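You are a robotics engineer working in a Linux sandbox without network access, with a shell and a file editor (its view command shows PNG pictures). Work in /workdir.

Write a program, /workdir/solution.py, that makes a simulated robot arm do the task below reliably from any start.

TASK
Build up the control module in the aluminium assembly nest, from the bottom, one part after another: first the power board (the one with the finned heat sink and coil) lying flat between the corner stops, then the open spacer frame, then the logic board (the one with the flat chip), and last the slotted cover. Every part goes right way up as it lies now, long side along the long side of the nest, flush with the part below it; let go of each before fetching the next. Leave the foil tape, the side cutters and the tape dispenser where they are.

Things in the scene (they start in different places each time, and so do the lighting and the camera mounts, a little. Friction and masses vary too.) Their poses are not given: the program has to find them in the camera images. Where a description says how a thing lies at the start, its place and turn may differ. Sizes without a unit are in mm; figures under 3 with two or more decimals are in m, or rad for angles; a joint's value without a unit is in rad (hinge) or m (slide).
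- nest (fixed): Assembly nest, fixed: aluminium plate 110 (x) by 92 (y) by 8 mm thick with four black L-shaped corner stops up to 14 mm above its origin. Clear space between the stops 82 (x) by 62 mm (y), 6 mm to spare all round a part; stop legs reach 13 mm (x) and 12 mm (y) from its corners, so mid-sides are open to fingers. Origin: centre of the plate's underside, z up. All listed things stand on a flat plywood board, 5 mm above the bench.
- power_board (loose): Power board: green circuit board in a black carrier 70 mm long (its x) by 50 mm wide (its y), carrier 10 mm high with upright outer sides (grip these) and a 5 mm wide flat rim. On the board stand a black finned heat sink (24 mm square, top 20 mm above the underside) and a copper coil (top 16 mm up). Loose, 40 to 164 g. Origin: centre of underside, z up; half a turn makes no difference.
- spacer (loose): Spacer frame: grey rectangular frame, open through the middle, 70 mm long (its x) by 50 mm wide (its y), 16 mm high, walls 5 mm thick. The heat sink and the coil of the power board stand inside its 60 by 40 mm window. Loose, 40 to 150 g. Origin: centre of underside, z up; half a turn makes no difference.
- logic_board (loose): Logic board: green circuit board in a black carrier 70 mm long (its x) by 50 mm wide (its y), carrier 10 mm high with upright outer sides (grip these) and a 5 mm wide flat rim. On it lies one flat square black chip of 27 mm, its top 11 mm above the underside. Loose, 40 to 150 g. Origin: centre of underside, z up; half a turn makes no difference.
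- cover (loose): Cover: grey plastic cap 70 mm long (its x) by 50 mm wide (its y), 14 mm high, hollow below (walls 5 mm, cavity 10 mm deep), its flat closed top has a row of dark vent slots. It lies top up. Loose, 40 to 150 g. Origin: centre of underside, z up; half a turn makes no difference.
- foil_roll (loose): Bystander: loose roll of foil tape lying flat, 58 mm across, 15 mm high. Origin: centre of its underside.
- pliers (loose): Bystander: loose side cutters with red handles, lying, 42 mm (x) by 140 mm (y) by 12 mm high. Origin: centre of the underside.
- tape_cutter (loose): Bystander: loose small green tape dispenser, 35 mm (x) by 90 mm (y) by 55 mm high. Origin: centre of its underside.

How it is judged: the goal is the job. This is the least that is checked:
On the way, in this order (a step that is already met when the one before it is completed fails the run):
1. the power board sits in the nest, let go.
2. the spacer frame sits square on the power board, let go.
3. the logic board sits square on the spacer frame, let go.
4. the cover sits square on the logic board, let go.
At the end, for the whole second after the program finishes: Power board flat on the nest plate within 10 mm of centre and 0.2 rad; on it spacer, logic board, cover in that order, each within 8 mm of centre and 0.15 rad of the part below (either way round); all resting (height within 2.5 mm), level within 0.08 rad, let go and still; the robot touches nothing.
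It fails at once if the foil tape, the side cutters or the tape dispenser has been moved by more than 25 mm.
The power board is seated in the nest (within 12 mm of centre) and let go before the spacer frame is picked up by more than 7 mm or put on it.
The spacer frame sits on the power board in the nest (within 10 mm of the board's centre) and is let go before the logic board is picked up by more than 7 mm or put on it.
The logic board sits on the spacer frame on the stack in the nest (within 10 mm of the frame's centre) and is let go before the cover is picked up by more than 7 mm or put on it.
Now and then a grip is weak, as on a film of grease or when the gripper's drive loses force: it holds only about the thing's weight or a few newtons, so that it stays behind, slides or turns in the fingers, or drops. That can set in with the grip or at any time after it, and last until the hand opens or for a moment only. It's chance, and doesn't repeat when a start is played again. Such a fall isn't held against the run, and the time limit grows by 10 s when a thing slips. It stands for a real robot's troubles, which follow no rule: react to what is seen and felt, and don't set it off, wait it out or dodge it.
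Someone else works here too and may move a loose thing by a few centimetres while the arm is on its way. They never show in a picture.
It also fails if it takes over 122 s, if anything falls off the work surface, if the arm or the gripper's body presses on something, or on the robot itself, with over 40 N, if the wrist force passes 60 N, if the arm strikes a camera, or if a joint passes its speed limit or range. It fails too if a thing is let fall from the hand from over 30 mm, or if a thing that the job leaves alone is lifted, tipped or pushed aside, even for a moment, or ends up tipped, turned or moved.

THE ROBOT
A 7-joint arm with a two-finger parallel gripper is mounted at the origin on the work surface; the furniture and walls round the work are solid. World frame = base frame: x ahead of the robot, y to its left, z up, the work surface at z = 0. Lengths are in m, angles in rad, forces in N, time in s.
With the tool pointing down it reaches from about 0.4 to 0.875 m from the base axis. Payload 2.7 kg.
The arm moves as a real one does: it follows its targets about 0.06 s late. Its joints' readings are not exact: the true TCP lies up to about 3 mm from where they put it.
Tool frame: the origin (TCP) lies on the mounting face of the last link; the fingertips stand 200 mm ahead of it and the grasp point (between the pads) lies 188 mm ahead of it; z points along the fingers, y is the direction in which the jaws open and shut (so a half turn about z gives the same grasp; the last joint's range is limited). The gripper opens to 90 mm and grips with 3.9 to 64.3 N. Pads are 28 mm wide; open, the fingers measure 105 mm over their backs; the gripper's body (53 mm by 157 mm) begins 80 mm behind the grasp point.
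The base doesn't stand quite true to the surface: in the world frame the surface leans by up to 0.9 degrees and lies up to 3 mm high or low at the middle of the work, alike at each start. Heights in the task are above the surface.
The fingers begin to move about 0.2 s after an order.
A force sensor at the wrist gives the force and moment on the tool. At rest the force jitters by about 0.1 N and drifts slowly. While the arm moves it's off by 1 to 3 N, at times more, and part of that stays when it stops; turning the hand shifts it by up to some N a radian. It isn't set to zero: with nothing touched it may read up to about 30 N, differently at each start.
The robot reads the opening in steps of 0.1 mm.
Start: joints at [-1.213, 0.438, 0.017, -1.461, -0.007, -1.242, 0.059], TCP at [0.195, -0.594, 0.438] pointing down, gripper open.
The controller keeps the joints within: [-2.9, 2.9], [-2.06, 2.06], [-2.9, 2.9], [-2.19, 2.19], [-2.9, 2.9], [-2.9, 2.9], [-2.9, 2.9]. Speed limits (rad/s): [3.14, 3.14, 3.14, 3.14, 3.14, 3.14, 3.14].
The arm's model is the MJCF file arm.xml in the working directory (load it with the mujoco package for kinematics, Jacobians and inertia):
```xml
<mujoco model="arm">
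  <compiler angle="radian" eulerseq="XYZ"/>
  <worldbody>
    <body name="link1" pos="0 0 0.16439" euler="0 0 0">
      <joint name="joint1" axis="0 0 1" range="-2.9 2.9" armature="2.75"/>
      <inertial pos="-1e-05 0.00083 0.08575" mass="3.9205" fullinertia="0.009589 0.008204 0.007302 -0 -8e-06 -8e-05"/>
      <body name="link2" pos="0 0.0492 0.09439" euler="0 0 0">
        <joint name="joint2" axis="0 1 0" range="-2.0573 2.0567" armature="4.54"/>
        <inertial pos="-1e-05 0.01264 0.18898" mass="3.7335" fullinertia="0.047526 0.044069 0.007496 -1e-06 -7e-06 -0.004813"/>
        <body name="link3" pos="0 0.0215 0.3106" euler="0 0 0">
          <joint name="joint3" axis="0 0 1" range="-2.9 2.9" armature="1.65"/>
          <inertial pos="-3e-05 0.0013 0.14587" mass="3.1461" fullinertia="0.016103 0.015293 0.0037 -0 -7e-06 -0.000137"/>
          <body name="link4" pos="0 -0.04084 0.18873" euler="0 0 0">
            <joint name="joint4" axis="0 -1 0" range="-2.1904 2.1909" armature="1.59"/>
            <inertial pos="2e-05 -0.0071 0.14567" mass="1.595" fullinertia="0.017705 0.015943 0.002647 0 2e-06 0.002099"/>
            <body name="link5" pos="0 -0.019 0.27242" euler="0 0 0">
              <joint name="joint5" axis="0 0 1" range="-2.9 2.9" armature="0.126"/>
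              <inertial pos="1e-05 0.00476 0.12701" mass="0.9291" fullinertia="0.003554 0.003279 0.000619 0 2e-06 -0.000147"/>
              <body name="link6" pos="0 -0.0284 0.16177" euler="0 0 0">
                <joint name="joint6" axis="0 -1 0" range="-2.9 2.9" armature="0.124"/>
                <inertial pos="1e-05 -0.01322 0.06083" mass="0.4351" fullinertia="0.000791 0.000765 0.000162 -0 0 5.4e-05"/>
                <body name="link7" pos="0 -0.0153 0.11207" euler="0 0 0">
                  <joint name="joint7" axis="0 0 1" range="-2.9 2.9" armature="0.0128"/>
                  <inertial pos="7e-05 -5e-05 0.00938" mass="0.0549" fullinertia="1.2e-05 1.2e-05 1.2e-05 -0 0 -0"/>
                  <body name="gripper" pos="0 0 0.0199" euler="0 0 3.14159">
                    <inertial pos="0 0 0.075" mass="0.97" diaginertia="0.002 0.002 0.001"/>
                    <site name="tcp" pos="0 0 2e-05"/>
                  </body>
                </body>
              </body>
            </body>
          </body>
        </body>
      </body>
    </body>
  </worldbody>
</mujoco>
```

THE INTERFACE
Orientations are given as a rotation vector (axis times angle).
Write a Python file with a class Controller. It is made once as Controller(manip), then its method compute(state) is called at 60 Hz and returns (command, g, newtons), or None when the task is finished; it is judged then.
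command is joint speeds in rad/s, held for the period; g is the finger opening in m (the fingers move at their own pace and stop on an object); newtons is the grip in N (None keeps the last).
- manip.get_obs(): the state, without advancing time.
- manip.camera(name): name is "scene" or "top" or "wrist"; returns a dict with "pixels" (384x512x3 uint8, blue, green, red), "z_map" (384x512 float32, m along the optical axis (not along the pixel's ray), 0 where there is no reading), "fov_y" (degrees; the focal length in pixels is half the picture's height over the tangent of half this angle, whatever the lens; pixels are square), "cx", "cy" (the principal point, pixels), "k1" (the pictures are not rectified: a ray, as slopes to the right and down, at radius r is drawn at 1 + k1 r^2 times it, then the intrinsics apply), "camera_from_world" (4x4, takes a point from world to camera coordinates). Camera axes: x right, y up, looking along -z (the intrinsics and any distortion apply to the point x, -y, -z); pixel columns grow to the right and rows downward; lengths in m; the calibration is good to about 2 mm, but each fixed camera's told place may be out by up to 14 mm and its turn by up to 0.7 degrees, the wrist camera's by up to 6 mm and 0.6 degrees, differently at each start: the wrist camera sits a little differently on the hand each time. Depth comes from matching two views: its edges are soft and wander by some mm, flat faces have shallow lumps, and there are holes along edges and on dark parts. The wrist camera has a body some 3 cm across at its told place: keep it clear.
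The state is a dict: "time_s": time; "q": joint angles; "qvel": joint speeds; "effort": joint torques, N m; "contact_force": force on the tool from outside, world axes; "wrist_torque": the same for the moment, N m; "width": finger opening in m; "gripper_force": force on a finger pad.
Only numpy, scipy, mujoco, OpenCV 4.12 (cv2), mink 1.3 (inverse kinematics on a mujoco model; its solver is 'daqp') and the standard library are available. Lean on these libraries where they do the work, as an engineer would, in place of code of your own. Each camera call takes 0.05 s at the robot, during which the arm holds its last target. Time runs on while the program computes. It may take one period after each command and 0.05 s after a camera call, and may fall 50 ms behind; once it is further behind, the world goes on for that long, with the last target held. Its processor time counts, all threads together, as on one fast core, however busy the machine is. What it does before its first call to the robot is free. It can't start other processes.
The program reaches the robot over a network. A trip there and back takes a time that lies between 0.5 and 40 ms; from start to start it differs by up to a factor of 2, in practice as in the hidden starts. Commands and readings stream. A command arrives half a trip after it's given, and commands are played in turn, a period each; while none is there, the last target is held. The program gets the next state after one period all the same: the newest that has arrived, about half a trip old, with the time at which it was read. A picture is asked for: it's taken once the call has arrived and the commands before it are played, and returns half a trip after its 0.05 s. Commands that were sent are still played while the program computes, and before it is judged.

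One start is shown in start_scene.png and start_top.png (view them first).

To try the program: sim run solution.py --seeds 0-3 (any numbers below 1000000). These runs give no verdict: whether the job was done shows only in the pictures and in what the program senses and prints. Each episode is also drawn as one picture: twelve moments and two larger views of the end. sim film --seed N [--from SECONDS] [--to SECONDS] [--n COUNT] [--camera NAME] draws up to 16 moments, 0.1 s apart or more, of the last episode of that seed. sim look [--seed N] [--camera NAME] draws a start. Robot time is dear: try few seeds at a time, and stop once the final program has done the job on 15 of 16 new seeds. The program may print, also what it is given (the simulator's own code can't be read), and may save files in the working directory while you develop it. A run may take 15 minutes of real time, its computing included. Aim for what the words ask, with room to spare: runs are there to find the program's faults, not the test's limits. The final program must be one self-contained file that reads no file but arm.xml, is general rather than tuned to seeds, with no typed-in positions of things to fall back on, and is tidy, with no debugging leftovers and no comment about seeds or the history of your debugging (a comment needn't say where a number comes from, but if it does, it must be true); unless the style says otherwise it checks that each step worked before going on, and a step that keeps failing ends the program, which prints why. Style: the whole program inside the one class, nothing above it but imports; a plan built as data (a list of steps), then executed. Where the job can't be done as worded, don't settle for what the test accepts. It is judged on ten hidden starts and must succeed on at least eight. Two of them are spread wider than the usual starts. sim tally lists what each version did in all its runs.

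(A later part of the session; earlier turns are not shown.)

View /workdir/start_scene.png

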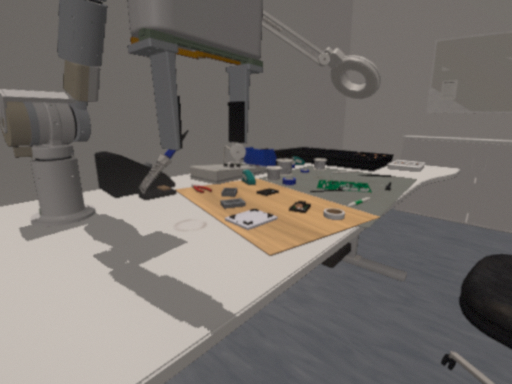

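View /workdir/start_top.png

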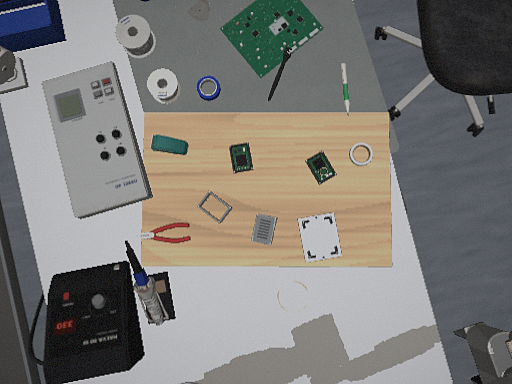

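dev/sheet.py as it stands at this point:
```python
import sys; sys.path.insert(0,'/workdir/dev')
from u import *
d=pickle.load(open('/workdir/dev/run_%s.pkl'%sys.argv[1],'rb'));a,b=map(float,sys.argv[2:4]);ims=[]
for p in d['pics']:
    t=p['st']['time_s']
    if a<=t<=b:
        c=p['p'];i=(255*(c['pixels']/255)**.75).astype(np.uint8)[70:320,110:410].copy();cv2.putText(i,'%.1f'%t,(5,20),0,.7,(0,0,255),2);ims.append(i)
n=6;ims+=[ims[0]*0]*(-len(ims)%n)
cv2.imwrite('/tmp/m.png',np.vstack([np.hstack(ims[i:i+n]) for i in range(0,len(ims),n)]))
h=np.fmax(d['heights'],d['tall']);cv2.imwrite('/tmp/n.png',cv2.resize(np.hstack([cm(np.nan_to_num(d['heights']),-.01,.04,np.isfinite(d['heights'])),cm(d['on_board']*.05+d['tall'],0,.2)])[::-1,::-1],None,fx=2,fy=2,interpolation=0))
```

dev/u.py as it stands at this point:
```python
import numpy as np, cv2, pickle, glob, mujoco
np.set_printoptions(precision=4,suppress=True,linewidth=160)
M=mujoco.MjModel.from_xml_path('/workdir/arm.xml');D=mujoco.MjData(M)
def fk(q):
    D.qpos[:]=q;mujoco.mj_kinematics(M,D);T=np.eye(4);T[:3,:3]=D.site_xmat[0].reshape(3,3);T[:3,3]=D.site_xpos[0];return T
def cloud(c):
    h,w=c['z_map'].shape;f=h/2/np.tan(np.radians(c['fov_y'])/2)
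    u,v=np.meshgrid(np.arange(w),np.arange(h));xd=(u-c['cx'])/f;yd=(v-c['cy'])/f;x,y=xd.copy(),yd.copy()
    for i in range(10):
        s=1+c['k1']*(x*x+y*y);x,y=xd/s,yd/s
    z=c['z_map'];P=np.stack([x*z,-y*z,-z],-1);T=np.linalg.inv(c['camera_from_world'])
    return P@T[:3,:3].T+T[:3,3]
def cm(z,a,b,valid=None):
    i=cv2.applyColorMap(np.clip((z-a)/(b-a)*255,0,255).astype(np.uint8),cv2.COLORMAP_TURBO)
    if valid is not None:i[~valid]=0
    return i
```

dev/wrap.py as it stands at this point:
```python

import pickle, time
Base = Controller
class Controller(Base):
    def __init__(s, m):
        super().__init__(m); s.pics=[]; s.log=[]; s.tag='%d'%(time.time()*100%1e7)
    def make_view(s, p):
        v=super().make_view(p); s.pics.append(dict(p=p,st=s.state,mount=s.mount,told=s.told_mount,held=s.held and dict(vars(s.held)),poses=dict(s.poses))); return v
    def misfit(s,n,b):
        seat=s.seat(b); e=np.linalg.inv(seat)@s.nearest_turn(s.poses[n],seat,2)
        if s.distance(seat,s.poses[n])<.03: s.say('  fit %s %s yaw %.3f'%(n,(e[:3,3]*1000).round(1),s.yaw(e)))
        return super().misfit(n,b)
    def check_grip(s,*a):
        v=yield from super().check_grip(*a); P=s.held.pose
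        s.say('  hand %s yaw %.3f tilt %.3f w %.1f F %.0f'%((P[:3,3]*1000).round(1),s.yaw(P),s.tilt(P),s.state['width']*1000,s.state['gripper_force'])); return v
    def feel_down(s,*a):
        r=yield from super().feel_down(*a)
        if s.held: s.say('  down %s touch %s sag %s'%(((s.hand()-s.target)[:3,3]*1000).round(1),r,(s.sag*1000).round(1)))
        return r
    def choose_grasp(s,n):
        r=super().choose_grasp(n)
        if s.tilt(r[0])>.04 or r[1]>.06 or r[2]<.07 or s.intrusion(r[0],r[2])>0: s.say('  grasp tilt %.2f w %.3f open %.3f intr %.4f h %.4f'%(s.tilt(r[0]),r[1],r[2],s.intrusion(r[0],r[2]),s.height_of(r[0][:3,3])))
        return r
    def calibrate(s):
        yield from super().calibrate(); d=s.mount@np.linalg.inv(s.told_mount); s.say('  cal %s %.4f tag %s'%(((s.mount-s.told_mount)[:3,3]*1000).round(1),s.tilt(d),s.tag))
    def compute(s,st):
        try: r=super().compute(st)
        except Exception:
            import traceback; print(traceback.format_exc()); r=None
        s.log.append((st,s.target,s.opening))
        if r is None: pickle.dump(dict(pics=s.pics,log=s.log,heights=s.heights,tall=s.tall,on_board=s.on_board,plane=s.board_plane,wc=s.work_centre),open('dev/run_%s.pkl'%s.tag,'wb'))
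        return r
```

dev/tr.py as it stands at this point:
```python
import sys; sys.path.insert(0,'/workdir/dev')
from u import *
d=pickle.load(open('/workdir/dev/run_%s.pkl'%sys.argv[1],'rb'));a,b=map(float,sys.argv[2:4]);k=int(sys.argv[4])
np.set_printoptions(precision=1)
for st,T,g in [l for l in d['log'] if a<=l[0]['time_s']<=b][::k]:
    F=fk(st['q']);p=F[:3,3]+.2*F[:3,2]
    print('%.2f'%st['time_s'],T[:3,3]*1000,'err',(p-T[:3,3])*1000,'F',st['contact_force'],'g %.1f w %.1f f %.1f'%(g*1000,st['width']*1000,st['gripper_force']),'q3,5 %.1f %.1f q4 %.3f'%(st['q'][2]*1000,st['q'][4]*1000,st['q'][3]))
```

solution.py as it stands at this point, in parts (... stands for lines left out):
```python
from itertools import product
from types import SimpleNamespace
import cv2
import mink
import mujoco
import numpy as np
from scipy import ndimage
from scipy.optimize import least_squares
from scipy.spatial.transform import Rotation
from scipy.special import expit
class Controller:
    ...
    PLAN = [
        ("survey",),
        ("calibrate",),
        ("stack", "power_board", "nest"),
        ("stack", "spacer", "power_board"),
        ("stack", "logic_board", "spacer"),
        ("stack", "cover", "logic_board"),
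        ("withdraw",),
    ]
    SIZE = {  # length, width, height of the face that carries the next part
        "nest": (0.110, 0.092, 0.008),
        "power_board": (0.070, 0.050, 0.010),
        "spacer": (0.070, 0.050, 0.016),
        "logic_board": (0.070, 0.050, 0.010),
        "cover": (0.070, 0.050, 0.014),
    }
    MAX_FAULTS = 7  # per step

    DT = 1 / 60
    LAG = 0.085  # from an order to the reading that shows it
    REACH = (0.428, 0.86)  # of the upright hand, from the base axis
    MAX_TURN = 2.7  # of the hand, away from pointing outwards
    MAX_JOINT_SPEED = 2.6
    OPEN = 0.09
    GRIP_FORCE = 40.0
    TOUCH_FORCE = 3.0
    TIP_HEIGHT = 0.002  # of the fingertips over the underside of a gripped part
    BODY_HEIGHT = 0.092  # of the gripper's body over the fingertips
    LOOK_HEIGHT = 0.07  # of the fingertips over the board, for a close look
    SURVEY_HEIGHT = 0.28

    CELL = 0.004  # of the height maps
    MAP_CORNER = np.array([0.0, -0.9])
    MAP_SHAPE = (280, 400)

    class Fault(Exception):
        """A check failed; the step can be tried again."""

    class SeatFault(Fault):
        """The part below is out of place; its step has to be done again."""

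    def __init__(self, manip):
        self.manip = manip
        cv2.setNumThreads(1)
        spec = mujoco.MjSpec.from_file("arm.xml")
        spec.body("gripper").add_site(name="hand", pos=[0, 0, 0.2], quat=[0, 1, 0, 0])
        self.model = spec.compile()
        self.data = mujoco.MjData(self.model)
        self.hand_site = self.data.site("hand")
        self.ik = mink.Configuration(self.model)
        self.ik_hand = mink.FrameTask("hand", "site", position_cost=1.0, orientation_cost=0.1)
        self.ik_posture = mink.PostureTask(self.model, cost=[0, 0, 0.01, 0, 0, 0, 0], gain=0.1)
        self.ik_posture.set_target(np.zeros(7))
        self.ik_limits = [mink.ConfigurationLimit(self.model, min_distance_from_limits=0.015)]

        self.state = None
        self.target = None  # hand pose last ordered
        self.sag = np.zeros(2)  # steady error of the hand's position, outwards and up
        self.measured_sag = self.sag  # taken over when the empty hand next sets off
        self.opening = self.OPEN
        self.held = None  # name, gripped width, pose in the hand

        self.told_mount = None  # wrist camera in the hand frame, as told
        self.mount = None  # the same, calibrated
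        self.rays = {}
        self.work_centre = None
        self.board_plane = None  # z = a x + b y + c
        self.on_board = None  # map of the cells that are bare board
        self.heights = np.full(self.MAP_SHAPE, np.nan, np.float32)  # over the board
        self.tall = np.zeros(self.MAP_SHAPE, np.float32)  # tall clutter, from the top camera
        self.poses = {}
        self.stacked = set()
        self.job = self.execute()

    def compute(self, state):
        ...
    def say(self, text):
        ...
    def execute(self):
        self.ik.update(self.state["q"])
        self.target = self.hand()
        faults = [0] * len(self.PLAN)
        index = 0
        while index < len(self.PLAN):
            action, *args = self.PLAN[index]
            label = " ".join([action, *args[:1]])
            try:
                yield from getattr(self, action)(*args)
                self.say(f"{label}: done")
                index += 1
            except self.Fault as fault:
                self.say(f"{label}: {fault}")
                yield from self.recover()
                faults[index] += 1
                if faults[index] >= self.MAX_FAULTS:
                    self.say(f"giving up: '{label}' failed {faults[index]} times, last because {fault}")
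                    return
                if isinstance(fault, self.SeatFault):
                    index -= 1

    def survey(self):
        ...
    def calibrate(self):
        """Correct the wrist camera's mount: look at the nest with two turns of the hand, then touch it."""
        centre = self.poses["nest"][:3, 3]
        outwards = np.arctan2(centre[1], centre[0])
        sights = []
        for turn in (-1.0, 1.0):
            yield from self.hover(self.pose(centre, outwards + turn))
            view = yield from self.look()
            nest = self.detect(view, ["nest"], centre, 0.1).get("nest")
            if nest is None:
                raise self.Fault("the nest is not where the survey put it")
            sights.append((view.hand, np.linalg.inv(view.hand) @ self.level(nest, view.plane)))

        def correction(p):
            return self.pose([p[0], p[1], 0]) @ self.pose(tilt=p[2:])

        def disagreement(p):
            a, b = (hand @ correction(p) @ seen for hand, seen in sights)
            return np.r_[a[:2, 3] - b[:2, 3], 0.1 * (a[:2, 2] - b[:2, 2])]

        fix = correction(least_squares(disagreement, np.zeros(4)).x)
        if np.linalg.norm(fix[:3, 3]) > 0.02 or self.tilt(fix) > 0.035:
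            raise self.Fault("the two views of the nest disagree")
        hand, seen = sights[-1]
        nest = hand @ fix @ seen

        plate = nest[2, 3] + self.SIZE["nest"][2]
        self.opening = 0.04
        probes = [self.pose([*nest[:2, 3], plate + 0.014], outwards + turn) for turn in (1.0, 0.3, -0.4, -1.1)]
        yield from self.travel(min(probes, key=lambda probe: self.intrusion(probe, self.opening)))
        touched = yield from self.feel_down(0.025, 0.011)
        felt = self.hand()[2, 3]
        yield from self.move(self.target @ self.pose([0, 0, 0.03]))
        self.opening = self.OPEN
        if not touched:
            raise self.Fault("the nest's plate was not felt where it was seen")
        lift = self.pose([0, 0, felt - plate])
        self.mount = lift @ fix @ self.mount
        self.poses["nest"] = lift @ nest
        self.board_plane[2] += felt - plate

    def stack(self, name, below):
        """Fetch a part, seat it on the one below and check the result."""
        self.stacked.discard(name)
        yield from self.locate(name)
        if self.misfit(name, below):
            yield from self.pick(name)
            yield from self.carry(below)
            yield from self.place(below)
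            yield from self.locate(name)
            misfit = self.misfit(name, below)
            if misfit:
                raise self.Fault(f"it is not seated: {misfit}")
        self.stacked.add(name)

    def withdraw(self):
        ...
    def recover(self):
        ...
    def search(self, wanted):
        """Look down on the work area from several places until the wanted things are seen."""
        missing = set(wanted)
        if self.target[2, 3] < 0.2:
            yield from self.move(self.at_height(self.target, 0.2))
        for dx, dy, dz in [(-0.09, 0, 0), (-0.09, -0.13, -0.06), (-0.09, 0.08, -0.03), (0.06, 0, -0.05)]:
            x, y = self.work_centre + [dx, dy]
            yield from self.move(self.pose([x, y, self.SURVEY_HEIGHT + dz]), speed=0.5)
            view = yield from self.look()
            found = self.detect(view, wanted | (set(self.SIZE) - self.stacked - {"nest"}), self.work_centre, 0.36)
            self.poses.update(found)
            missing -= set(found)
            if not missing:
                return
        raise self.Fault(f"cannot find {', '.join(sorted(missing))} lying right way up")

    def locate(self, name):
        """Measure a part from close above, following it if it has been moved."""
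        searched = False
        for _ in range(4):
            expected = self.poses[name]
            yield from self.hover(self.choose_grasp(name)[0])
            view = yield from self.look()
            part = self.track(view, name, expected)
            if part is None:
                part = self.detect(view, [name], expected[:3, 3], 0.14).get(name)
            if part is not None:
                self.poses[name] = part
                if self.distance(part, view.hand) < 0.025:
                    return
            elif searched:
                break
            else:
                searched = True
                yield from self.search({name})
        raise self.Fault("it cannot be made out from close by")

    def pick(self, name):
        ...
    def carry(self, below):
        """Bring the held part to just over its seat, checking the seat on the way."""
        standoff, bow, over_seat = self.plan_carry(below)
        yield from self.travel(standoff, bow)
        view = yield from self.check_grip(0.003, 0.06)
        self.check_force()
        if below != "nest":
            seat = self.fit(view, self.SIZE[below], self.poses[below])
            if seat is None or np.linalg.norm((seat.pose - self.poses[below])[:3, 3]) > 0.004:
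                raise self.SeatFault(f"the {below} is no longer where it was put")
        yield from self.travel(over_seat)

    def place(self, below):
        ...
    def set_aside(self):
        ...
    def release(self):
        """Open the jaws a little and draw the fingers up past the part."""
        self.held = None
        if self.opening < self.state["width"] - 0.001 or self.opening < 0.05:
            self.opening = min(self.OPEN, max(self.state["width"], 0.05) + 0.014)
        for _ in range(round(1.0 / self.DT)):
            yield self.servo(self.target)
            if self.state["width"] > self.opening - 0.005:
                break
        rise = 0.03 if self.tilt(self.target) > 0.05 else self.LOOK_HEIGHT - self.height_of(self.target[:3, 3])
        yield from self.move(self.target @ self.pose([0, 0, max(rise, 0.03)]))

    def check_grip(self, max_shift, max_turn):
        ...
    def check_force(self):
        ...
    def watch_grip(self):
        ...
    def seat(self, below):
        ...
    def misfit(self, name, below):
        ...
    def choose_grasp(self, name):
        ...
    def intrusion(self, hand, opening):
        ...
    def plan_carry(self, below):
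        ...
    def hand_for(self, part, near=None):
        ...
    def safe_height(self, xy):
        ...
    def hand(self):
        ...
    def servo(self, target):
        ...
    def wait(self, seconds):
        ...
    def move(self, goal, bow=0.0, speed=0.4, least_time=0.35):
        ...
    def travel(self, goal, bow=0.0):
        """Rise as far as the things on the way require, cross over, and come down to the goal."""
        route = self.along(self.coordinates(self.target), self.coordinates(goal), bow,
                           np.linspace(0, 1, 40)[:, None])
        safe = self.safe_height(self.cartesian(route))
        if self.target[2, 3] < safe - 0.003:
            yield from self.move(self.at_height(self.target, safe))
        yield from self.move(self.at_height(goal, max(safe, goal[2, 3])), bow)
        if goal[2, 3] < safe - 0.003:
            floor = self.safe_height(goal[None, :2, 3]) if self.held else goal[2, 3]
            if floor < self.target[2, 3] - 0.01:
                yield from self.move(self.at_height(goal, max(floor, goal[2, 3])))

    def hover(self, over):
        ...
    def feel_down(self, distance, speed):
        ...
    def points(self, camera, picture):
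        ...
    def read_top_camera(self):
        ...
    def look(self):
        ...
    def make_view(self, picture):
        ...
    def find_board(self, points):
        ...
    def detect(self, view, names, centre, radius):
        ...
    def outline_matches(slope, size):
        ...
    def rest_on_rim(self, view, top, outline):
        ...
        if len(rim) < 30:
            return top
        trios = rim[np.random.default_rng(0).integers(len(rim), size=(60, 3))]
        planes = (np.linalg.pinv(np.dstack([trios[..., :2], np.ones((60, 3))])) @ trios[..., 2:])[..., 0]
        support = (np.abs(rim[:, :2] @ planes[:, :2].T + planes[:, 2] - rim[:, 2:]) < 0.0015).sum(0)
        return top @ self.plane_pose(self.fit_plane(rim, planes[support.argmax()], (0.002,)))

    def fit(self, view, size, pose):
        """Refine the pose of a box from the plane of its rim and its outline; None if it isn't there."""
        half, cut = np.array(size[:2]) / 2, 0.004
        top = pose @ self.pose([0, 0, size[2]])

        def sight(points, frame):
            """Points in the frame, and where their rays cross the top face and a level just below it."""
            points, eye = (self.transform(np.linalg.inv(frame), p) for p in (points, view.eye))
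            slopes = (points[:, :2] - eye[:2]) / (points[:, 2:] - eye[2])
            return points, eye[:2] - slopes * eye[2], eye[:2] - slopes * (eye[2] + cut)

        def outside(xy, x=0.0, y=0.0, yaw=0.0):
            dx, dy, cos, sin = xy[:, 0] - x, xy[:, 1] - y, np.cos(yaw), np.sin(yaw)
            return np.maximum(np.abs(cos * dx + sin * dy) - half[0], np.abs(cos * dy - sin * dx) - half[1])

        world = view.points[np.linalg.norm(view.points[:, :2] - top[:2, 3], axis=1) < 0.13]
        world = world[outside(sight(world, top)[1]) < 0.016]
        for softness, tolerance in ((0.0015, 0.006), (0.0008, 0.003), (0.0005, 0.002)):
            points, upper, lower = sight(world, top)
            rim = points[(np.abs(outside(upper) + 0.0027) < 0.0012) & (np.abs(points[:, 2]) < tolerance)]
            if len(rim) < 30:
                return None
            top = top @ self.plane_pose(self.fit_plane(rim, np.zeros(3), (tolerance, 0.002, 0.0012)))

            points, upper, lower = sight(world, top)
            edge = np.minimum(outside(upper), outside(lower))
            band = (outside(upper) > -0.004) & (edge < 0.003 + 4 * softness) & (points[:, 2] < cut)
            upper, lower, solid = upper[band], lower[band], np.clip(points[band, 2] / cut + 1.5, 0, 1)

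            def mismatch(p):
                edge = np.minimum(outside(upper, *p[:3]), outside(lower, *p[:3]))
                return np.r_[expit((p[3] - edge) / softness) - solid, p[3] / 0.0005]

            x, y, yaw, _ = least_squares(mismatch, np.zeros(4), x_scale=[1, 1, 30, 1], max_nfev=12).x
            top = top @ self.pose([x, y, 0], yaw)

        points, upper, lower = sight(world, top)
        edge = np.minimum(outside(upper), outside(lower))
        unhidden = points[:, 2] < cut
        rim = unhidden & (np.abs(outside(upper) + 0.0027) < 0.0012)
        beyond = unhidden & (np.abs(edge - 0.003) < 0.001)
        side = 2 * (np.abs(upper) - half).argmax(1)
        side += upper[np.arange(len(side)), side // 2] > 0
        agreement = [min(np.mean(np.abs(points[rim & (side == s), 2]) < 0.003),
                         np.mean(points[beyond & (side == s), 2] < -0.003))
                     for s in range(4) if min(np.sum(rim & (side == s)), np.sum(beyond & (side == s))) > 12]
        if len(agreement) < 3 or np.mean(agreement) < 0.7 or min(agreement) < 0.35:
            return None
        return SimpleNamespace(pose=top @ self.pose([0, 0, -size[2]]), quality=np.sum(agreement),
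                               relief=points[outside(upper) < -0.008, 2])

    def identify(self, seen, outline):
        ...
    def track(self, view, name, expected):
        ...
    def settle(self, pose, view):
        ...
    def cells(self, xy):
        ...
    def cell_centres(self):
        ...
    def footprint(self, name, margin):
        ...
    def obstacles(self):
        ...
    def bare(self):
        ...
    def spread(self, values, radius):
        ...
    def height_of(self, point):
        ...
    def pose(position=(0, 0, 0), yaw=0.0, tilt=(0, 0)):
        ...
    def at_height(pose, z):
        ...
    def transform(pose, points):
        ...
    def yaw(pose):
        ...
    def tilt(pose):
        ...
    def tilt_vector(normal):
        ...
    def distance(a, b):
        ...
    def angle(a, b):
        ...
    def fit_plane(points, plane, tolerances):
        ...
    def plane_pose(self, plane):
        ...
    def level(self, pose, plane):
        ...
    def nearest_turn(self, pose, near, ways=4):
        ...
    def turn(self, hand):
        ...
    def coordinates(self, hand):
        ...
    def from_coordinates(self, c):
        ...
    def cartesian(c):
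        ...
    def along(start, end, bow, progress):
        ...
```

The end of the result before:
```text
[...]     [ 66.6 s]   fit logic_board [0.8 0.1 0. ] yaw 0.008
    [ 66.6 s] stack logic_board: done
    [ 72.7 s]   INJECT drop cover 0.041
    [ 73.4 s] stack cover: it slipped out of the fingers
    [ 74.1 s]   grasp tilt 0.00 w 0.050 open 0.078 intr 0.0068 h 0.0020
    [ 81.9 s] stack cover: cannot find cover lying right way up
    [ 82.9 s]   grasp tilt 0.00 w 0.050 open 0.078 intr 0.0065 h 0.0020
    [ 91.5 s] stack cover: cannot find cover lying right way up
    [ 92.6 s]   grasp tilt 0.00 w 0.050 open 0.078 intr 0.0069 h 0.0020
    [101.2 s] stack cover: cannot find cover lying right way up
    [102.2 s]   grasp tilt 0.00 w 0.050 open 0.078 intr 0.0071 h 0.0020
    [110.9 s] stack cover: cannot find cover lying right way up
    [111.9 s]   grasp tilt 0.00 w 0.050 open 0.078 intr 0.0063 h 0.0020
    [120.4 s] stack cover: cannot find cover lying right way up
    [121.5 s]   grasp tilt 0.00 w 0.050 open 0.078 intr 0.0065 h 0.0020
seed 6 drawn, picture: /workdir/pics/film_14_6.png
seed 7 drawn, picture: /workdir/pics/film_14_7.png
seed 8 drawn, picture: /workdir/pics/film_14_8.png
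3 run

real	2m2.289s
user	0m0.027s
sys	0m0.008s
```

```bash
cd /workdir; python dev/sheet.py 2173439 43 83; sim film --seed 7 --from 43.5 --to 72 --n 16 --camera wrist
```

View /tmp/m.png

View /workdir/pics/film_14_8.png

```text
picture: /workdir/pics/part_0_7.png
```

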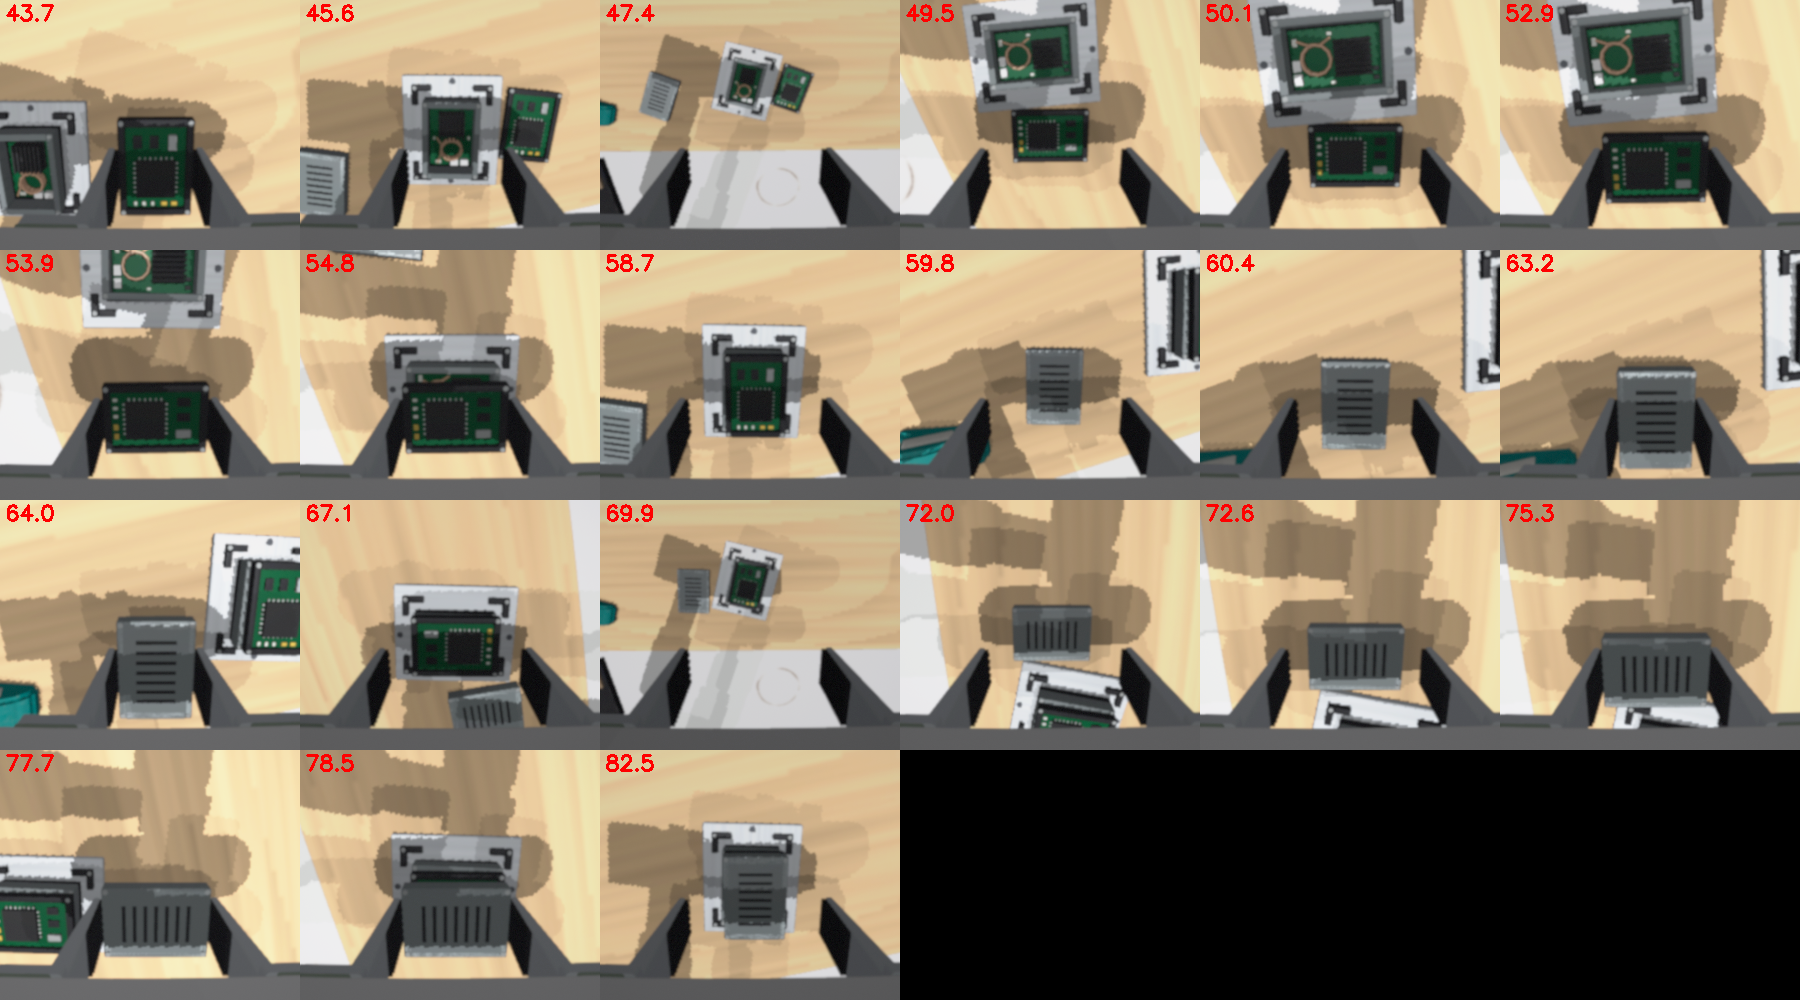

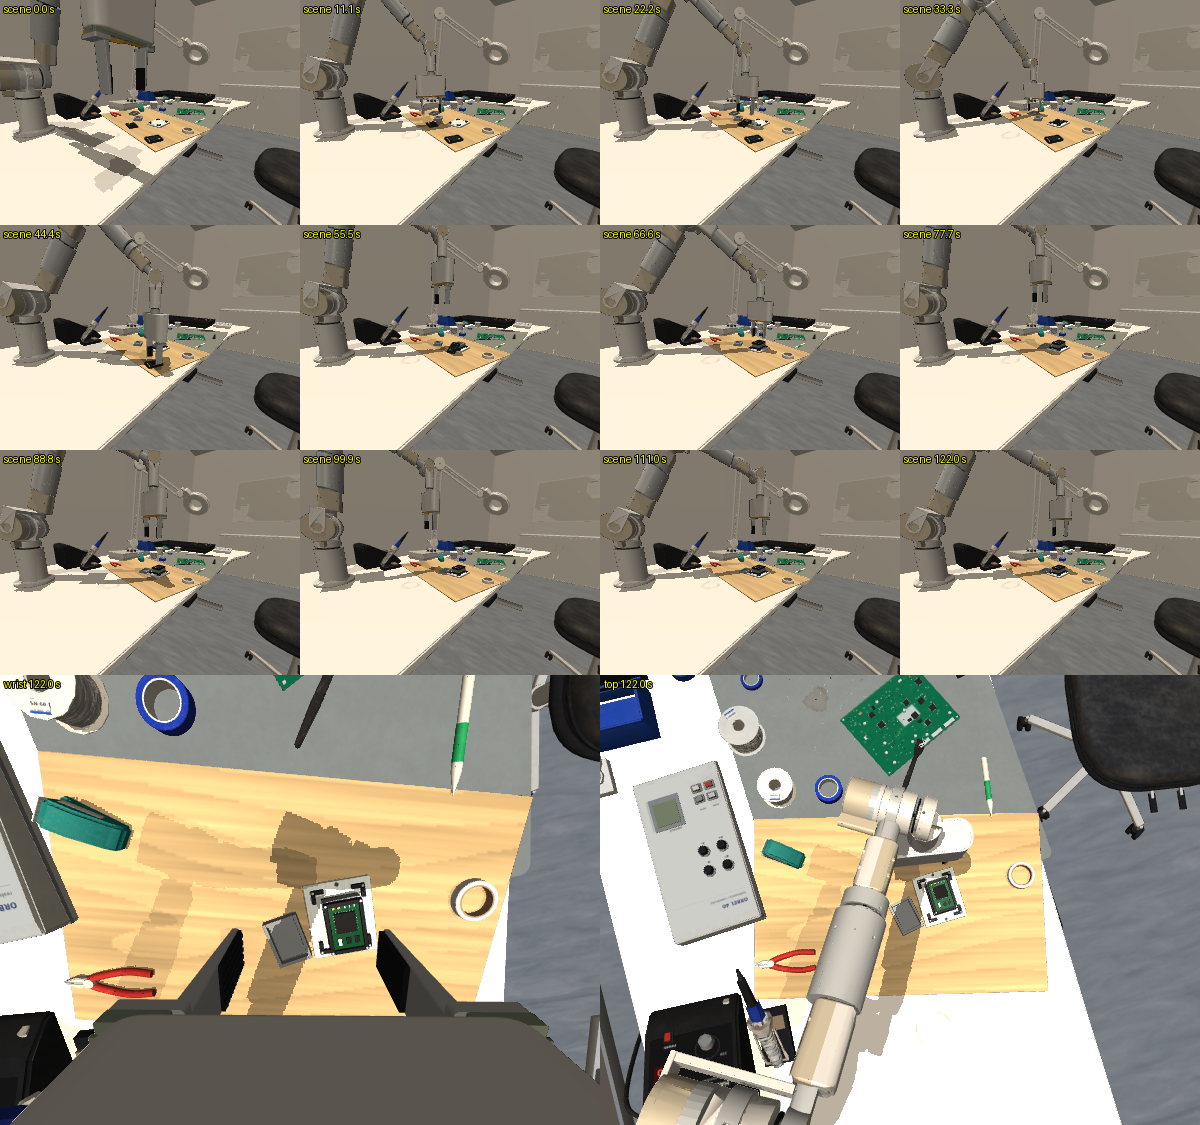

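```bash
cd /workdir; python - <<'E'
s=open('solution.py').read()
def rep(a,b,n=1):
    global s
    assert s.count(a)==n,(a,s.count(a))
    s=s.replace(a,b)
rep('''        if goal[2, 3] < safe - 0.003:
            floor = self.safe_height(goal[None, :2, 3]) if self.held else goal[2, 3]
            if floor < self.target[2, 3] - 0.01:
                yield from self.move(self.at_height(goal, max(floor, goal[2, 3])))
''','''        floor = max(goal[2, 3], self.safe_height(goal[None, :2, 3])) if self.held else goal[2, 3]
        if self.target[2, 3] - floor > (0.01 if self.held else 0.001):
            yield from self.move(self.at_height(goal, floor))
''')
rep('''        """Rise as far as the things on the way require, cross over, and come down to the goal."""
''','''        """Rise as far as the things on the way require, cross over, and come down to the goal.

        A held part stays high enough to clear whatever is round the goal.
        """
''')
rep("self.feel_down(0.025, 0.011)","self.feel_down(0.028, 0.011)")
rep('''        """A check failed; the step can be tried again."""

''','''        """A check failed; the step can be tried again."""
        strikes = 1

    class LostFault(Fault):
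        """A whole search came to nothing; more than one repeat would be pointless."""
        strikes = 4

''')
rep("MAX_FAULTS = 7  # per step","MAX_STRIKES = 8  # per step")
rep("faults = [0] * len","strikes = [0] * len")
rep('''                faults[index] += 1
                if faults[index] >= self.MAX_FAULTS:
                    self.say(f"giving up: '{label}' failed {faults[index]} times, last because {fault}")
''','''                strikes[index] += fault.strikes
                if strikes[index] >= self.MAX_STRIKES:
                    self.say(f"giving up, '{label}' keeps failing: {fault}")
''')
rep('raise self.Fault(f"cannot find','raise self.LostFault(f"cannot find')
rep("self.detect(view, [name], expected[:3, 3], 0.14)","self.detect(view, [name], expected[:3, 3], 0.18)")
rep('''            yield from self.hover(self.choose_grasp(name)[0])
''','''            if self.distance(expected, self.target) < 0.02:
                yield from self.hover(self.pose(expected[:3, 3], self.yaw(self.target)))
            else:
                yield from self.hover(self.choose_grasp(name)[0])
''')
open('solution.py','w').write(s)
w=open('dev/wrap.py').read()
w=w.replace("        try: r=super().compute(st)","        if not s.log: s.tag+='_%d'%abs(st['contact_force'][0]*100)\n        try: r=super().compute(st)")
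open('dev/wrap.py','w').write(w)
E
cat > dev/chk.py <<'E'
import sys,os; os.chdir('/workdir'); sys.path[:0]=['/workdir','/workdir/dev']
from u import *
from solution import Controller as C
from types import SimpleNamespace as NS
order=['nest','power_board','spacer','logic_board','cover']
for f in sorted(glob.glob(sys.argv[1])):
    d=pickle.load(open(f,'rb')); c=C(None); c.on_board=d['on_board']; c.board_plane=d['plane']; c.work_centre=d['wc']; print(f); out=[]
    for p in d['pics'][3:]:
        c.state=p['st'];c.mount=p['mount'];c.told_mount=p['told'];c.held=p['held'] and NS(**p['held']); v=c.make_view(p['p']); P=p['poses']
        dn=c.distance(v.hand,P['nest'])
        if c.held and .09<dn<.11 and c.held.name!='power_board':
            b=order[order.index(c.held.name)-1]; r=c.fit(v,c.SIZE[b],P[b]); out.append('%s %s'%(b[:5],r and '%.2f %.1f'%(r.quality,np.linalg.norm((r.pose-P[b])[:3,3])*1000)))
        if not c.held and dn<.01 and c.distance(P['power_board'],P['nest'])<.005 and c.distance(P['spacer'],P['nest'])>.02:
            a=c.fit(v,c.SIZE['nest'],P['nest']);b=c.fit(v,c.SIZE['power_board'],P['power_board'])
            if a and b: e=np.linalg.inv(a.pose)@b.pose; out.append('rel %s %.3f nestyaw %.3f'%((e[:2,3]*1000).round(1),c.yaw(e),c.yaw(np.linalg.inv(P['nest'])@a.pose)))
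    print('   ',out)
E
python dev/chk.py 'dev/run_*pkl'; cat solution.py dev/wrap.py > dev/dbg.py; time sim run dev/dbg.py --seeds 6,9,10,11 | grep -v 'hand \['
```

```text
dev/run_2141933.pkl
    ['rel [-0.1  1.4] 0.024 nestyaw -0.007', 'power 3.98 1.4', 'space 3.78 0.8', 'logic 2.99 0.8']
dev/run_2148181.pkl
    ['rel [0.6 0.5] 0.000 nestyaw 0.001', 'power 4.00 0.4', 'space 3.97 0.7', 'logic 3.98 0.8']
dev/run_2148183.pkl
    ['rel [-0.4 -0.7] 0.009 nestyaw -0.005', 'power 3.67 0.5', 'space 3.94 1.2', 'logic 3.94 1.6']
dev/run_2148185.pkl
    ['rel [-0.6  2.3] 0.016 nestyaw 0.003', 'power 3.00 1.2', 'space 2.97 1.0', 'logic 2.99 1.1']
dev/run_2148190.pkl
    ['rel [ 1.4 -1.3] 0.027 nestyaw -0.008', 'power 2.99 0.8', 'space 2.97 1.1', 'logic 2.97 1.1']
dev/run_2152375.pkl
    ['rel [-1.8  0.5] 0.004 nestyaw 0.002', 'power 3.97 0.8', 'space 3.81 1.3', 'logic 3.92 1.0']
dev/run_2173439.pkl
    ['rel [-0.5 -0. ] 0.011 nestyaw -0.000', 'power 3.00 1.0', 'power 3.93 1.1', 'space 3.94 1.4', 'space 3.94 2.9', 'logic 3.97 1.3', 'logic 3.98 0.7']
seed 6: ran (53.92 s, 1.7 s of it while the program computed)
  peaks (forces smoothed over 0.04 s; joint_speed as a share of its limit): {'wrist_N': 6.94, 'joint_speed': 0.7}
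  printed:
    [  2.1 s] survey: done
    [ 10.3 s]   cal [-0.2  3.7 -3.9] 0.0055 tag 2190600_249
    [ 10.3 s] calibrate: done
    [ 21.6 s]   down [ 0.2 -0.2  1.3] touch True sag [0.7 0.6]
    [ 22.6 s]   fit power_board [-0.2  0.8 -0.3] yaw 0.012
    [ 22.6 s] stack power_board: done
    [ 31.5 s]   down [0.3 0.7 1.4] touch True sag [ 0.8 -0. ]
    [ 32.5 s]   fit spacer [-0.1 -0.  -0. ] yaw 0.009
    [ 32.5 s] stack spacer: done
    [ 41.1 s]   down [-0.   0.2  1.3] touch True sag [0.8 0.3]
    [ 42.0 s]   fit logic_board [0.  0.1 0. ] yaw 0.003
    [ 42.0 s] stack logic_board: done
    [ 51.1 s]   down [-0.3 -0.4  1.4] touch True sag [0.7 0.1]
    [ 52.0 s]   fit cover [0.3 0.6 0.2] yaw -0.005
    [ 52.0 s] stack cover: done
    [ 52.6 s] withdraw: done
seed 9: ran (53.67 s, 2.17 s of it while the program computed)
  peaks (forces smoothed over 0.04 s; joint_speed as a share of its limit): {'wrist_N': 9.47, 'joint_speed': 0.69}; upsets: ['power_board was moved 22 mm at 11.0 s']
  printed:
    [  2.3 s] survey: done
    [ 10.1 s]   cal [ 0.5  3.4 -2.8] 0.0057 tag 2190611_255
    [ 10.1 s] calibrate: done
    [ 20.7 s]   down [-0.3 -0.3  0.8] touch True sag [0.7 0.4]
    [ 21.8 s]   fit power_board [-0.5 -0.1 -0.3] yaw -0.012
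    [ 21.8 s] stack power_board: done
    [ 30.9 s]   down [-0.2 -0.2  1.3] touch True sag [ 0.8 -0. ]
    [ 31.9 s]   fit spacer [-0.8 -0.5 -0.3] yaw 0.005
    [ 31.9 s] stack spacer: done
    [ 40.9 s]   down [-0.2 -0.2  1.3] touch True sag [ 0.7 -0. ]
    [ 41.9 s]   fit logic_board [ 0.2 -0.2  0.1] yaw 0.005
    [ 41.9 s] stack logic_board: done
    [ 50.8 s]   down [-0.3 -0.2  1.3] touch True sag [0.8 0. ]
    [ 51.7 s]   fit cover [-0.3 -0.   0.2] yaw 0.003
    [ 51.7 s] stack cover: done
    [ 52.3 s] withdraw: done
seed 10: ran (49.95 s, 1.83 s of it while the program computed)
  peaks (forces smoothed over 0.04 s; joint_speed as a share of its limit): {'wrist_N': 10.08, 'joint_speed': 0.69}
  printed:
    [  2.1 s] survey: done
    [  9.3 s]   cal [ 3.2 -1.6  3.1] 0.0060 tag 2190618_175
    [  9.3 s] calibrate: done
    [ 18.2 s]   down [0.4 0.4 0.8] touch True sag [0.7 0.4]
    [ 19.2 s]   fit power_board [-0.3 -0.6 -0.3] yaw 0.005
    [ 19.2 s] stack power_board: done
    [ 27.7 s]   down [-0.3 -0.5  1.3] touch True sag [0.7 0.1]
    [ 28.7 s]   fit spacer [-0.1  0.6 -0.1] yaw 0.010
    [ 28.7 s] stack spacer: done
    [ 37.0 s]   down [-0.   0.   1.4] touch True sag [ 0.8 -0.1]
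    [ 38.0 s]   fit logic_board [-0.4  0.2  0.2] yaw -0.002
    [ 38.0 s] stack logic_board: done
    [ 47.1 s]   down [0.3 0.5 1. ] touch True sag [0.7 0.2]
    [ 48.0 s]   fit cover [-0.3 -0.4  0.1] yaw -0.008
    [ 48.0 s] stack cover: done
    [ 48.6 s] withdraw: done
seed 11: ran (51.51 s, 2.11 s of it while the program computed)
  peaks (forces smoothed over 0.04 s; joint_speed as a share of its limit): {'wrist_N': 13.02, 'joint_speed': 0.69}
  printed:
    [  2.2 s] survey: done
    [  9.5 s]   cal [4.4 1.9 1.8] 0.0081 tag 2190624_390
    [  9.5 s] calibrate: done
    [ 19.1 s]   down [0.2 0.3 0.7] touch True sag [0.8 0.3]
    [ 20.1 s]   fit power_board [ 0.1 -0.2 -0.5] yaw 0.001
    [ 20.1 s] stack power_board: done
    [ 29.8 s]   down [0.2 0.3 1. ] touch True sag [0.7 0.2]
    [ 30.7 s]   fit spacer [-0.  -0.3  0.2] yaw 0.011
    [ 30.7 s] stack spacer: done
    [ 39.2 s]   down [0.3 0.3 1. ] touch True sag [0.7 0.1]
    [ 40.1 s]   fit logic_board [-0.3 -0.3 -0. ] yaw 0.007
    [ 40.1 s] stack logic_board: done
    [ 40.1 s]   grasp tilt 0.04 w 0.050 open 0.078 intr 0.0000 h -0.0009
    [ 48.7 s]   down [0.2 0.3 1.1] touch True sag [0.8 0. ]
    [ 49.6 s]   fit cover [ 0.2 -0.1  0.1] yaw 0.004
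    [ 49.6 s] stack cover: done
    [ 50.2 s] withdraw: done
seed 6 drawn, picture: /workdir/pics/film_18_6.png
seed 9 drawn, picture: /workdir/pics/film_18_9.png
seed 10 drawn, picture: /workdir/pics/film_18_10.png
seed 11 drawn, picture: /workdir/pics/film_18_11.png
4 run

real	0m52.930s
user	0m0.034s
sys	0m0.000s
```

```bash
cd /workdir; python - <<'E'
s=open('solution.py').read()
def rep(a,b,n=1):
    global s
    assert s.count(a)==n,(a,s.count(a))
    s=s.replace(a,b)
rep('''            seat = self.fit(view, self.SIZE[below], self.poses[below])
            if seat is None or np.linalg.norm((seat.pose - self.poses[below])[:3, 3]) > 0.004:
''','''            seat = self.fit(view, self.SIZE[below], self.poses[below], least_sides=2)
            tolerance = 0.0018 if below in self.maybe_knocked else 0.0035
            if (seat is None or np.linalg.norm((seat.pose - self.poses[below])[:3, 3]) > tolerance
                    or self.angle(seat.pose, self.poses[below]) > 0.07):
''')
rep("def fit(self, view, size, pose):","def fit(self, view, size, pose, least_sides=3):")
rep("if len(agreement) < 3 or","if len(agreement) < least_sides or")
rep('''        self.stacked = set()
''','''        self.stacked = set()
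        self.maybe_knocked = set()  # stacked parts that something fell near
''')
rep('''        self.stacked.add(name)
''','''        self.stacked.add(name)
        self.maybe_knocked.discard(name)
''')
rep('''            self.held = None
            raise self.Fault("it slipped out''','''            self.held = None
            if self.distance(part, self.poses["nest"]) < 0.12:
                self.maybe_knocked |= self.stacked
            raise self.Fault("it slipped out''')
open('solution.py','w').write(s)
E
cat > dev/inj.py <<'E'

Base2=Controller
class Controller(Base2):
    once=None;weak=None
    def first(s,k):
        if s.once is None: s.once=set()
        if k in s.once: return False
        s.once.add(k); return True
    def compute(s,st):
        r=super().compute(st)
        if r is None: return r
        if s.weak and not s.held: s.weak=None
        if s.weak: return r[0],r[1],3.9
        return r
    def place(s,below):
        if below=='power_board' and s.first('off'):
            s.say('  INJECT spacer 4.5 mm off, unnoticed'); true=s.poses[below]; s.poses[below]=true@s.pose([.0035,.003,0]); yield from super().place(below); s.poses[below]=true; s.fake=True
        else: yield from super().place(below)
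    fake=False
    def misfit(s,n,b):
        if s.fake: s.fake=False; s.poses[n]=s.seat(b); return ''
        return super().misfit(n,b)
    def carry(s,below):
        if below=='nest' and s.first('weak'): s.say('  INJECT weak'); s.weak=True
        if below=='logic_board' and s.first('turn'):
            s.say('  INJECT pitch in fingers')
            T=s.target; s.weak=True; yield from s.wait(.3)
            g=s.at_height(T,T[2,3]-.014); yield from s.move(g); yield from s.move(g@s.pose(tilt=[0,.55]),least_time=1.); s.weak=None; yield from s.wait(.4); yield from s.move(T,least_time=1.)
        yield from super().carry(below)
E
cat solution.py dev/wrap.py dev/inj.py > dev/dbg2.py; time sim run dev/dbg2.py --seeds 12-13
```

```text
seed 12: ran (87.66 s, 2.35 s of it while the program computed)
  peaks (forces smoothed over 0.04 s; joint_speed as a share of its limit): {'wrist_N': 20.41, 'joint_speed': 0.69}
  printed:
    [  2.2 s] survey: done
    [ 10.0 s]   cal [-2.4  1.4 -3.6] 0.0060 tag 2198555_224
    [ 10.0 s] calibrate: done
    [ 14.7 s]   hand [ 1.1 -0.2 -2.4] yaw -0.008 tilt 0.000 w 49.7 F 40
    [ 14.7 s]   INJECT weak
    [ 16.1 s]   hand [ 1.1 -0.5 -2.4] yaw 0.002 tilt 0.000 w 50.1 F 4
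    [ 16.1 s] stack power_board: the grip is only 3.9 N
    [ 18.6 s]   down [0.3 0.1 0.6] touch True sag [0.7 0.3]
    [ 23.1 s]   hand [ 0.3 -0.2 -2.2] yaw -0.013 tilt 0.000 w 49.7 F 40
    [ 24.1 s]   hand [ 0.3 -0.3 -2.3] yaw -0.011 tilt 0.000 w 49.7 F 40
    [ 25.0 s]   hand [ 0.4 -0.4 -2.3] yaw -0.012 tilt 0.000 w 49.7 F 40
    [ 26.6 s]   down [0.2 0.2 1.1] touch True sag [0.7 0.1]
    [ 27.7 s]   fit power_board [-0.  -0.  -0.3] yaw 0.022
    [ 27.7 s] stack power_board: done
    [ 32.4 s]   hand [ 0.3 -0.2 -2.8] yaw 0.004 tilt 0.000 w 49.8 F 40
    [ 33.6 s]   hand [ 0.4 -0.3 -2.8] yaw 0.020 tilt 0.000 w 49.8 F 40
    [ 34.3 s]   INJECT spacer 4.5 mm off, unnoticed
    [ 34.5 s]   hand [ 0.4 -0.1 -2.8] yaw 0.013 tilt 0.000 w 49.8 F 40
    [ 36.2 s]   down [ 0.  -0.   1.4] touch True sag [ 0.8 -0.2]
    [ 37.2 s] stack spacer: done
    [ 42.0 s]   hand [ 0.1 -0.1 -2.5] yaw 3.138 tilt 0.000 w 49.7 F 40
    [ 43.6 s]   hand [ 0.2 -0.3 -2.5] yaw 3.133 tilt 0.000 w 49.7 F 40
    [ 43.6 s] stack logic_board: the spacer is no longer where it was put
    [ 46.1 s]   down [0.1 0.  1.6] touch True sag [0.7 0.1]
    [ 47.8 s]   fit spacer [ 4.   3.3 -0.2] yaw 0.004
    [ 51.2 s]   hand [ 0.4 -0.2 -2.3] yaw -3.141 tilt 0.000 w 49.8 F 40
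    [ 52.1 s]   hand [ 0.4 -0.2 -2.3] yaw 3.133 tilt 0.000 w 49.8 F 40
    [ 53.0 s]   hand [ 0.3 -0.3 -2.3] yaw 3.130 tilt 0.000 w 49.8 F 40
    [ 54.7 s]   down [ 0.  -0.2  1.2] touch True sag [ 0.8 -0. ]
    [ 55.7 s]   fit spacer [-0.   0.3 -0. ] yaw 0.018
    [ 55.7 s] stack spacer: done
    [ 60.1 s]   hand [ 0.1 -0.2 -2.6] yaw 3.128 tilt 0.000 w 49.7 F 40
    [ 61.2 s]   hand [ 0.1 -0.3 -2.5] yaw 3.126 tilt 0.000 w 49.7 F 40
    [ 62.0 s]   hand [ 0.2 -0.4 -2.5] yaw 3.126 tilt 0.000 w 49.7 F 40
    [ 63.7 s]   down [0.  0.  1.2] touch True sag [ 0.8 -0. ]
    [ 64.6 s]   fit logic_board [-0.3 -0.1  0. ] yaw 0.013
    [ 64.6 s] stack logic_board: done
    [ 69.2 s]   hand [ 0.5 -0.1 -2.7] yaw 3.137 tilt 0.000 w 49.8 F 40
    [ 69.2 s]   INJECT pitch in fingers
    [ 73.8 s] stack cover: it slipped in the fingers by 2.2 mm and 0.31 rad
    [ 76.7 s]   down [ 0.3 -0.1  1.6] touch True sag [ 0.8 -0.1]
    [ 81.5 s]   hand [ 0.4 -0.3 -2.4] yaw 3.141 tilt 0.000 w 49.8 F 40
    [ 82.2 s]   hand [ 0.7 -0.2 -2.4] yaw 3.138 tilt 0.000 w 49.8 F 40
    [ 83.0 s]   hand [ 0.4 -0.2 -2.4] yaw 3.141 tilt 0.000 w 49.8 F 40
    [ 84.7 s]   down [-0.1 -0.2  1. ] touch True sag [0.7 0.1]
    [ 85.6 s]   fit cover [-0.2  0.4  0.2] yaw 0.000
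    [ 85.6 s] stack cover: done
    [ 86.2 s] withdraw: done
seed 13: stopped at 92.22 s: the program stopped with an error, or used up its computing time (92.22 s, 4.78 s of it while the program computed)
  peaks (forces smoothed over 0.04 s; joint_speed as a share of its limit): {'wrist_N': 18.82, 'joint_speed': 0.7}; upsets: ['power_board was moved 32 mm at 5.6 s']
  printed:
    Traceback (most recent call last):
      File "/workdir/dev/dbg2.py", line 956, in compute
        r=super().compute(st)
      File "/workdir/dev/dbg2.py", line 945, in compute
        if r is None: pickle.dump(dict(pics=s.pics,log=s.log,heights=s.heights,tall=s.tall,on_board=s.on_board,plane=s.board_plane,wc=s.work_centre),open('dev/run_%s.pkl'%s.tag,'wb'))
                      ~~~~~~~~~~~^^^^^^^^^^^^^^^^^^^^^^^^^^^^^^^^^^^^^^^^^^^^^^^^^^^^^^^^^^^^^^^^^^^^^^^^^^^^^^^^^^^^^^^^^^^^^^^^^^^^^^^^^^^^^^^^^^^^^^^^^^^^^^^^^^^^^^^^^^^^^^^^^^^^^^
    OSError: [Errno 27] File too large
    [  8.2 s] survey: done
    [ 15.7 s]   cal [ 0.7  3.8 -3.1] 0.0061 tag 2198558_142
    [ 15.7 s] calibrate: done
    [ 20.9 s]   hand [ 0.2 -0.1 -2.1] yaw 3.136 tilt 0.000 w 49.7 F 40
    [ 20.9 s]   INJECT weak
    [ 21.9 s]   hand [ 0.1 -0.2 -2.1] yaw 3.139 tilt 0.000 w 49.9 F 4
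    [ 21.9 s] stack power_board: the grip is only 3.9 N
    [ 24.1 s]   down [ 0.  -0.4  0.8] touch True sag [0.7 0.5]
    [ 28.7 s]   hand [ 0.6 -0.3 -2.6] yaw -3.136 tilt 0.000 w 49.7 F 40
    [ 29.3 s]   hand [ 0.7 -0.2 -2.7] yaw -3.138 tilt 0.000 w 49.7 F 40
    [ 30.2 s]   hand [ 0.5  0.1 -2.7] yaw 3.131 tilt 0.000 w 49.7 F 40
    [ 31.9 s]   down [-0.1 -0.3  1.5] touch True sag [ 0.8 -0.2]
    [ 33.0 s]   fit power_board [ 0.1  1.1 -0.3] yaw 0.012
    [ 33.0 s] stack power_board: done
    [ 38.1 s]   hand [ 1.  -0.3 -2.8] yaw -3.137 tilt 0.000 w 49.8 F 40
    [ 39.6 s]   hand [ 1.  -0.2 -2.7] yaw 3.139 tilt 0.000 w 49.8 F 40
    [ 40.3 s]   INJECT spacer 4.5 mm off, unnoticed
    [ 40.5 s]   hand [ 1.1 -0.3 -2.8] yaw -3.138 tilt 0.000 w 49.8 F 40
    [ 42.2 s]   down [ 0.1 -0.7  1.6] touch True sag [ 0.8 -0.1]
    [ 43.2 s] stack spacer: done
    [ 48.1 s]   hand [ 0.3  0.  -2.5] yaw 3.132 tilt 0.000 w 49.7 F 40
    [ 49.8 s]   hand [ 0.5  0.1 -2.5] yaw 3.131 tilt 0.000 w 49.7 F 40
    [ 49.8 s] stack logic_board: the spacer is no longer where it was put
    [ 52.2 s]   down [ 0.1 -0.2  1.6] touch True sag [0.7 0.1]
    [ 53.0 s]   grasp tilt 0.01 w 0.050 open 0.078 intr 0.0012 h 0.0188
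    [ 54.0 s]   fit spacer [ 3.6  3.6 -0.1] yaw 0.005
    [ 57.4 s]   hand [ 0.4 -0.2 -2.4] yaw 3.137 tilt 0.000 w 49.8 F 40
    [ 58.3 s]   hand [ 0.6 -0.3 -2.4] yaw -3.135 tilt 0.000 w 49.8 F 40
    [ 59.2 s]   hand [ 0.5 -0.4 -2.5] yaw -3.137 tilt 0.000 w 49.8 F 40
    [ 60.9 s]   down [-0.  -0.1  1.3] touch True sag [0.7 0. ]
    [ 61.9 s]   fit spacer [ 0.   0.1 -0.1] yaw 0.002
    [ 61.9 s] stack spacer: done
    [ 66.3 s]   hand [ 0.7  0.  -2.5] yaw 3.135 tilt 0.000 w 49.7 F 40
    [ 67.0 s]   hand [ 0.7 -0.2 -2.5] yaw -3.133 tilt 0.000 w 49.7 F 40
    [ 67.9 s]   hand [ 0.7 -0.2 -2.4] yaw -3.140 tilt 0.000 w 49.7 F 40
    [ 69.6 s]   down [ 0.  -0.1  1.3] touch True sag [0.7 0.1]
    [ 70.5 s]   fit logic_board [-0.3  0.4  0.1] yaw 0.005
    [ 70.5 s] stack logic_board: done
    [ 75.2 s]   hand [ 0.4 -0.  -2.6] yaw 3.139 tilt 0.000 w 49.8 F 40
    [ 75.2 s]   INJECT pitch in fingers
    [ 79.6 s] stack cover: it slipped in the fingers by 2.0 mm and 0.30 rad
    [ 82.7 s]   down [-0.3  0.2  0.5] touch False sag [ 0.8 -0.1]
    [ 87.5 s]   hand [ 0.4 -0.1 -2.5] yaw -3.133 tilt 0.000 w 49.8 F 40
    [ 88.2 s]   hand [ 0.7 -0.1 -2.5] yaw -3.121 tilt 0.000 w 49.8 F 40
    [ 89.1 s]   hand [ 0.7 -0.1 -2.5] yaw -3.122 tilt 0.000 w 49.8 F 40
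    [ 90.7 s]   down [-0.1 -0.3  1.3] touch True sag [0.8 0. ]
    [ 91.6 s]   fit cover [0.1 0.4 0.2] yaw -0.014
    [ 91.6 s] stack cover: done
    [ 92.2 s] withdraw: done
seed 12 drawn, picture: /workdir/pics/film_20_12.png
seed 13 drawn, picture: /workdir/pics/film_20_13.png
2 run

real	1m17.052s
user	0m0.019s
sys	0m0.012s
```

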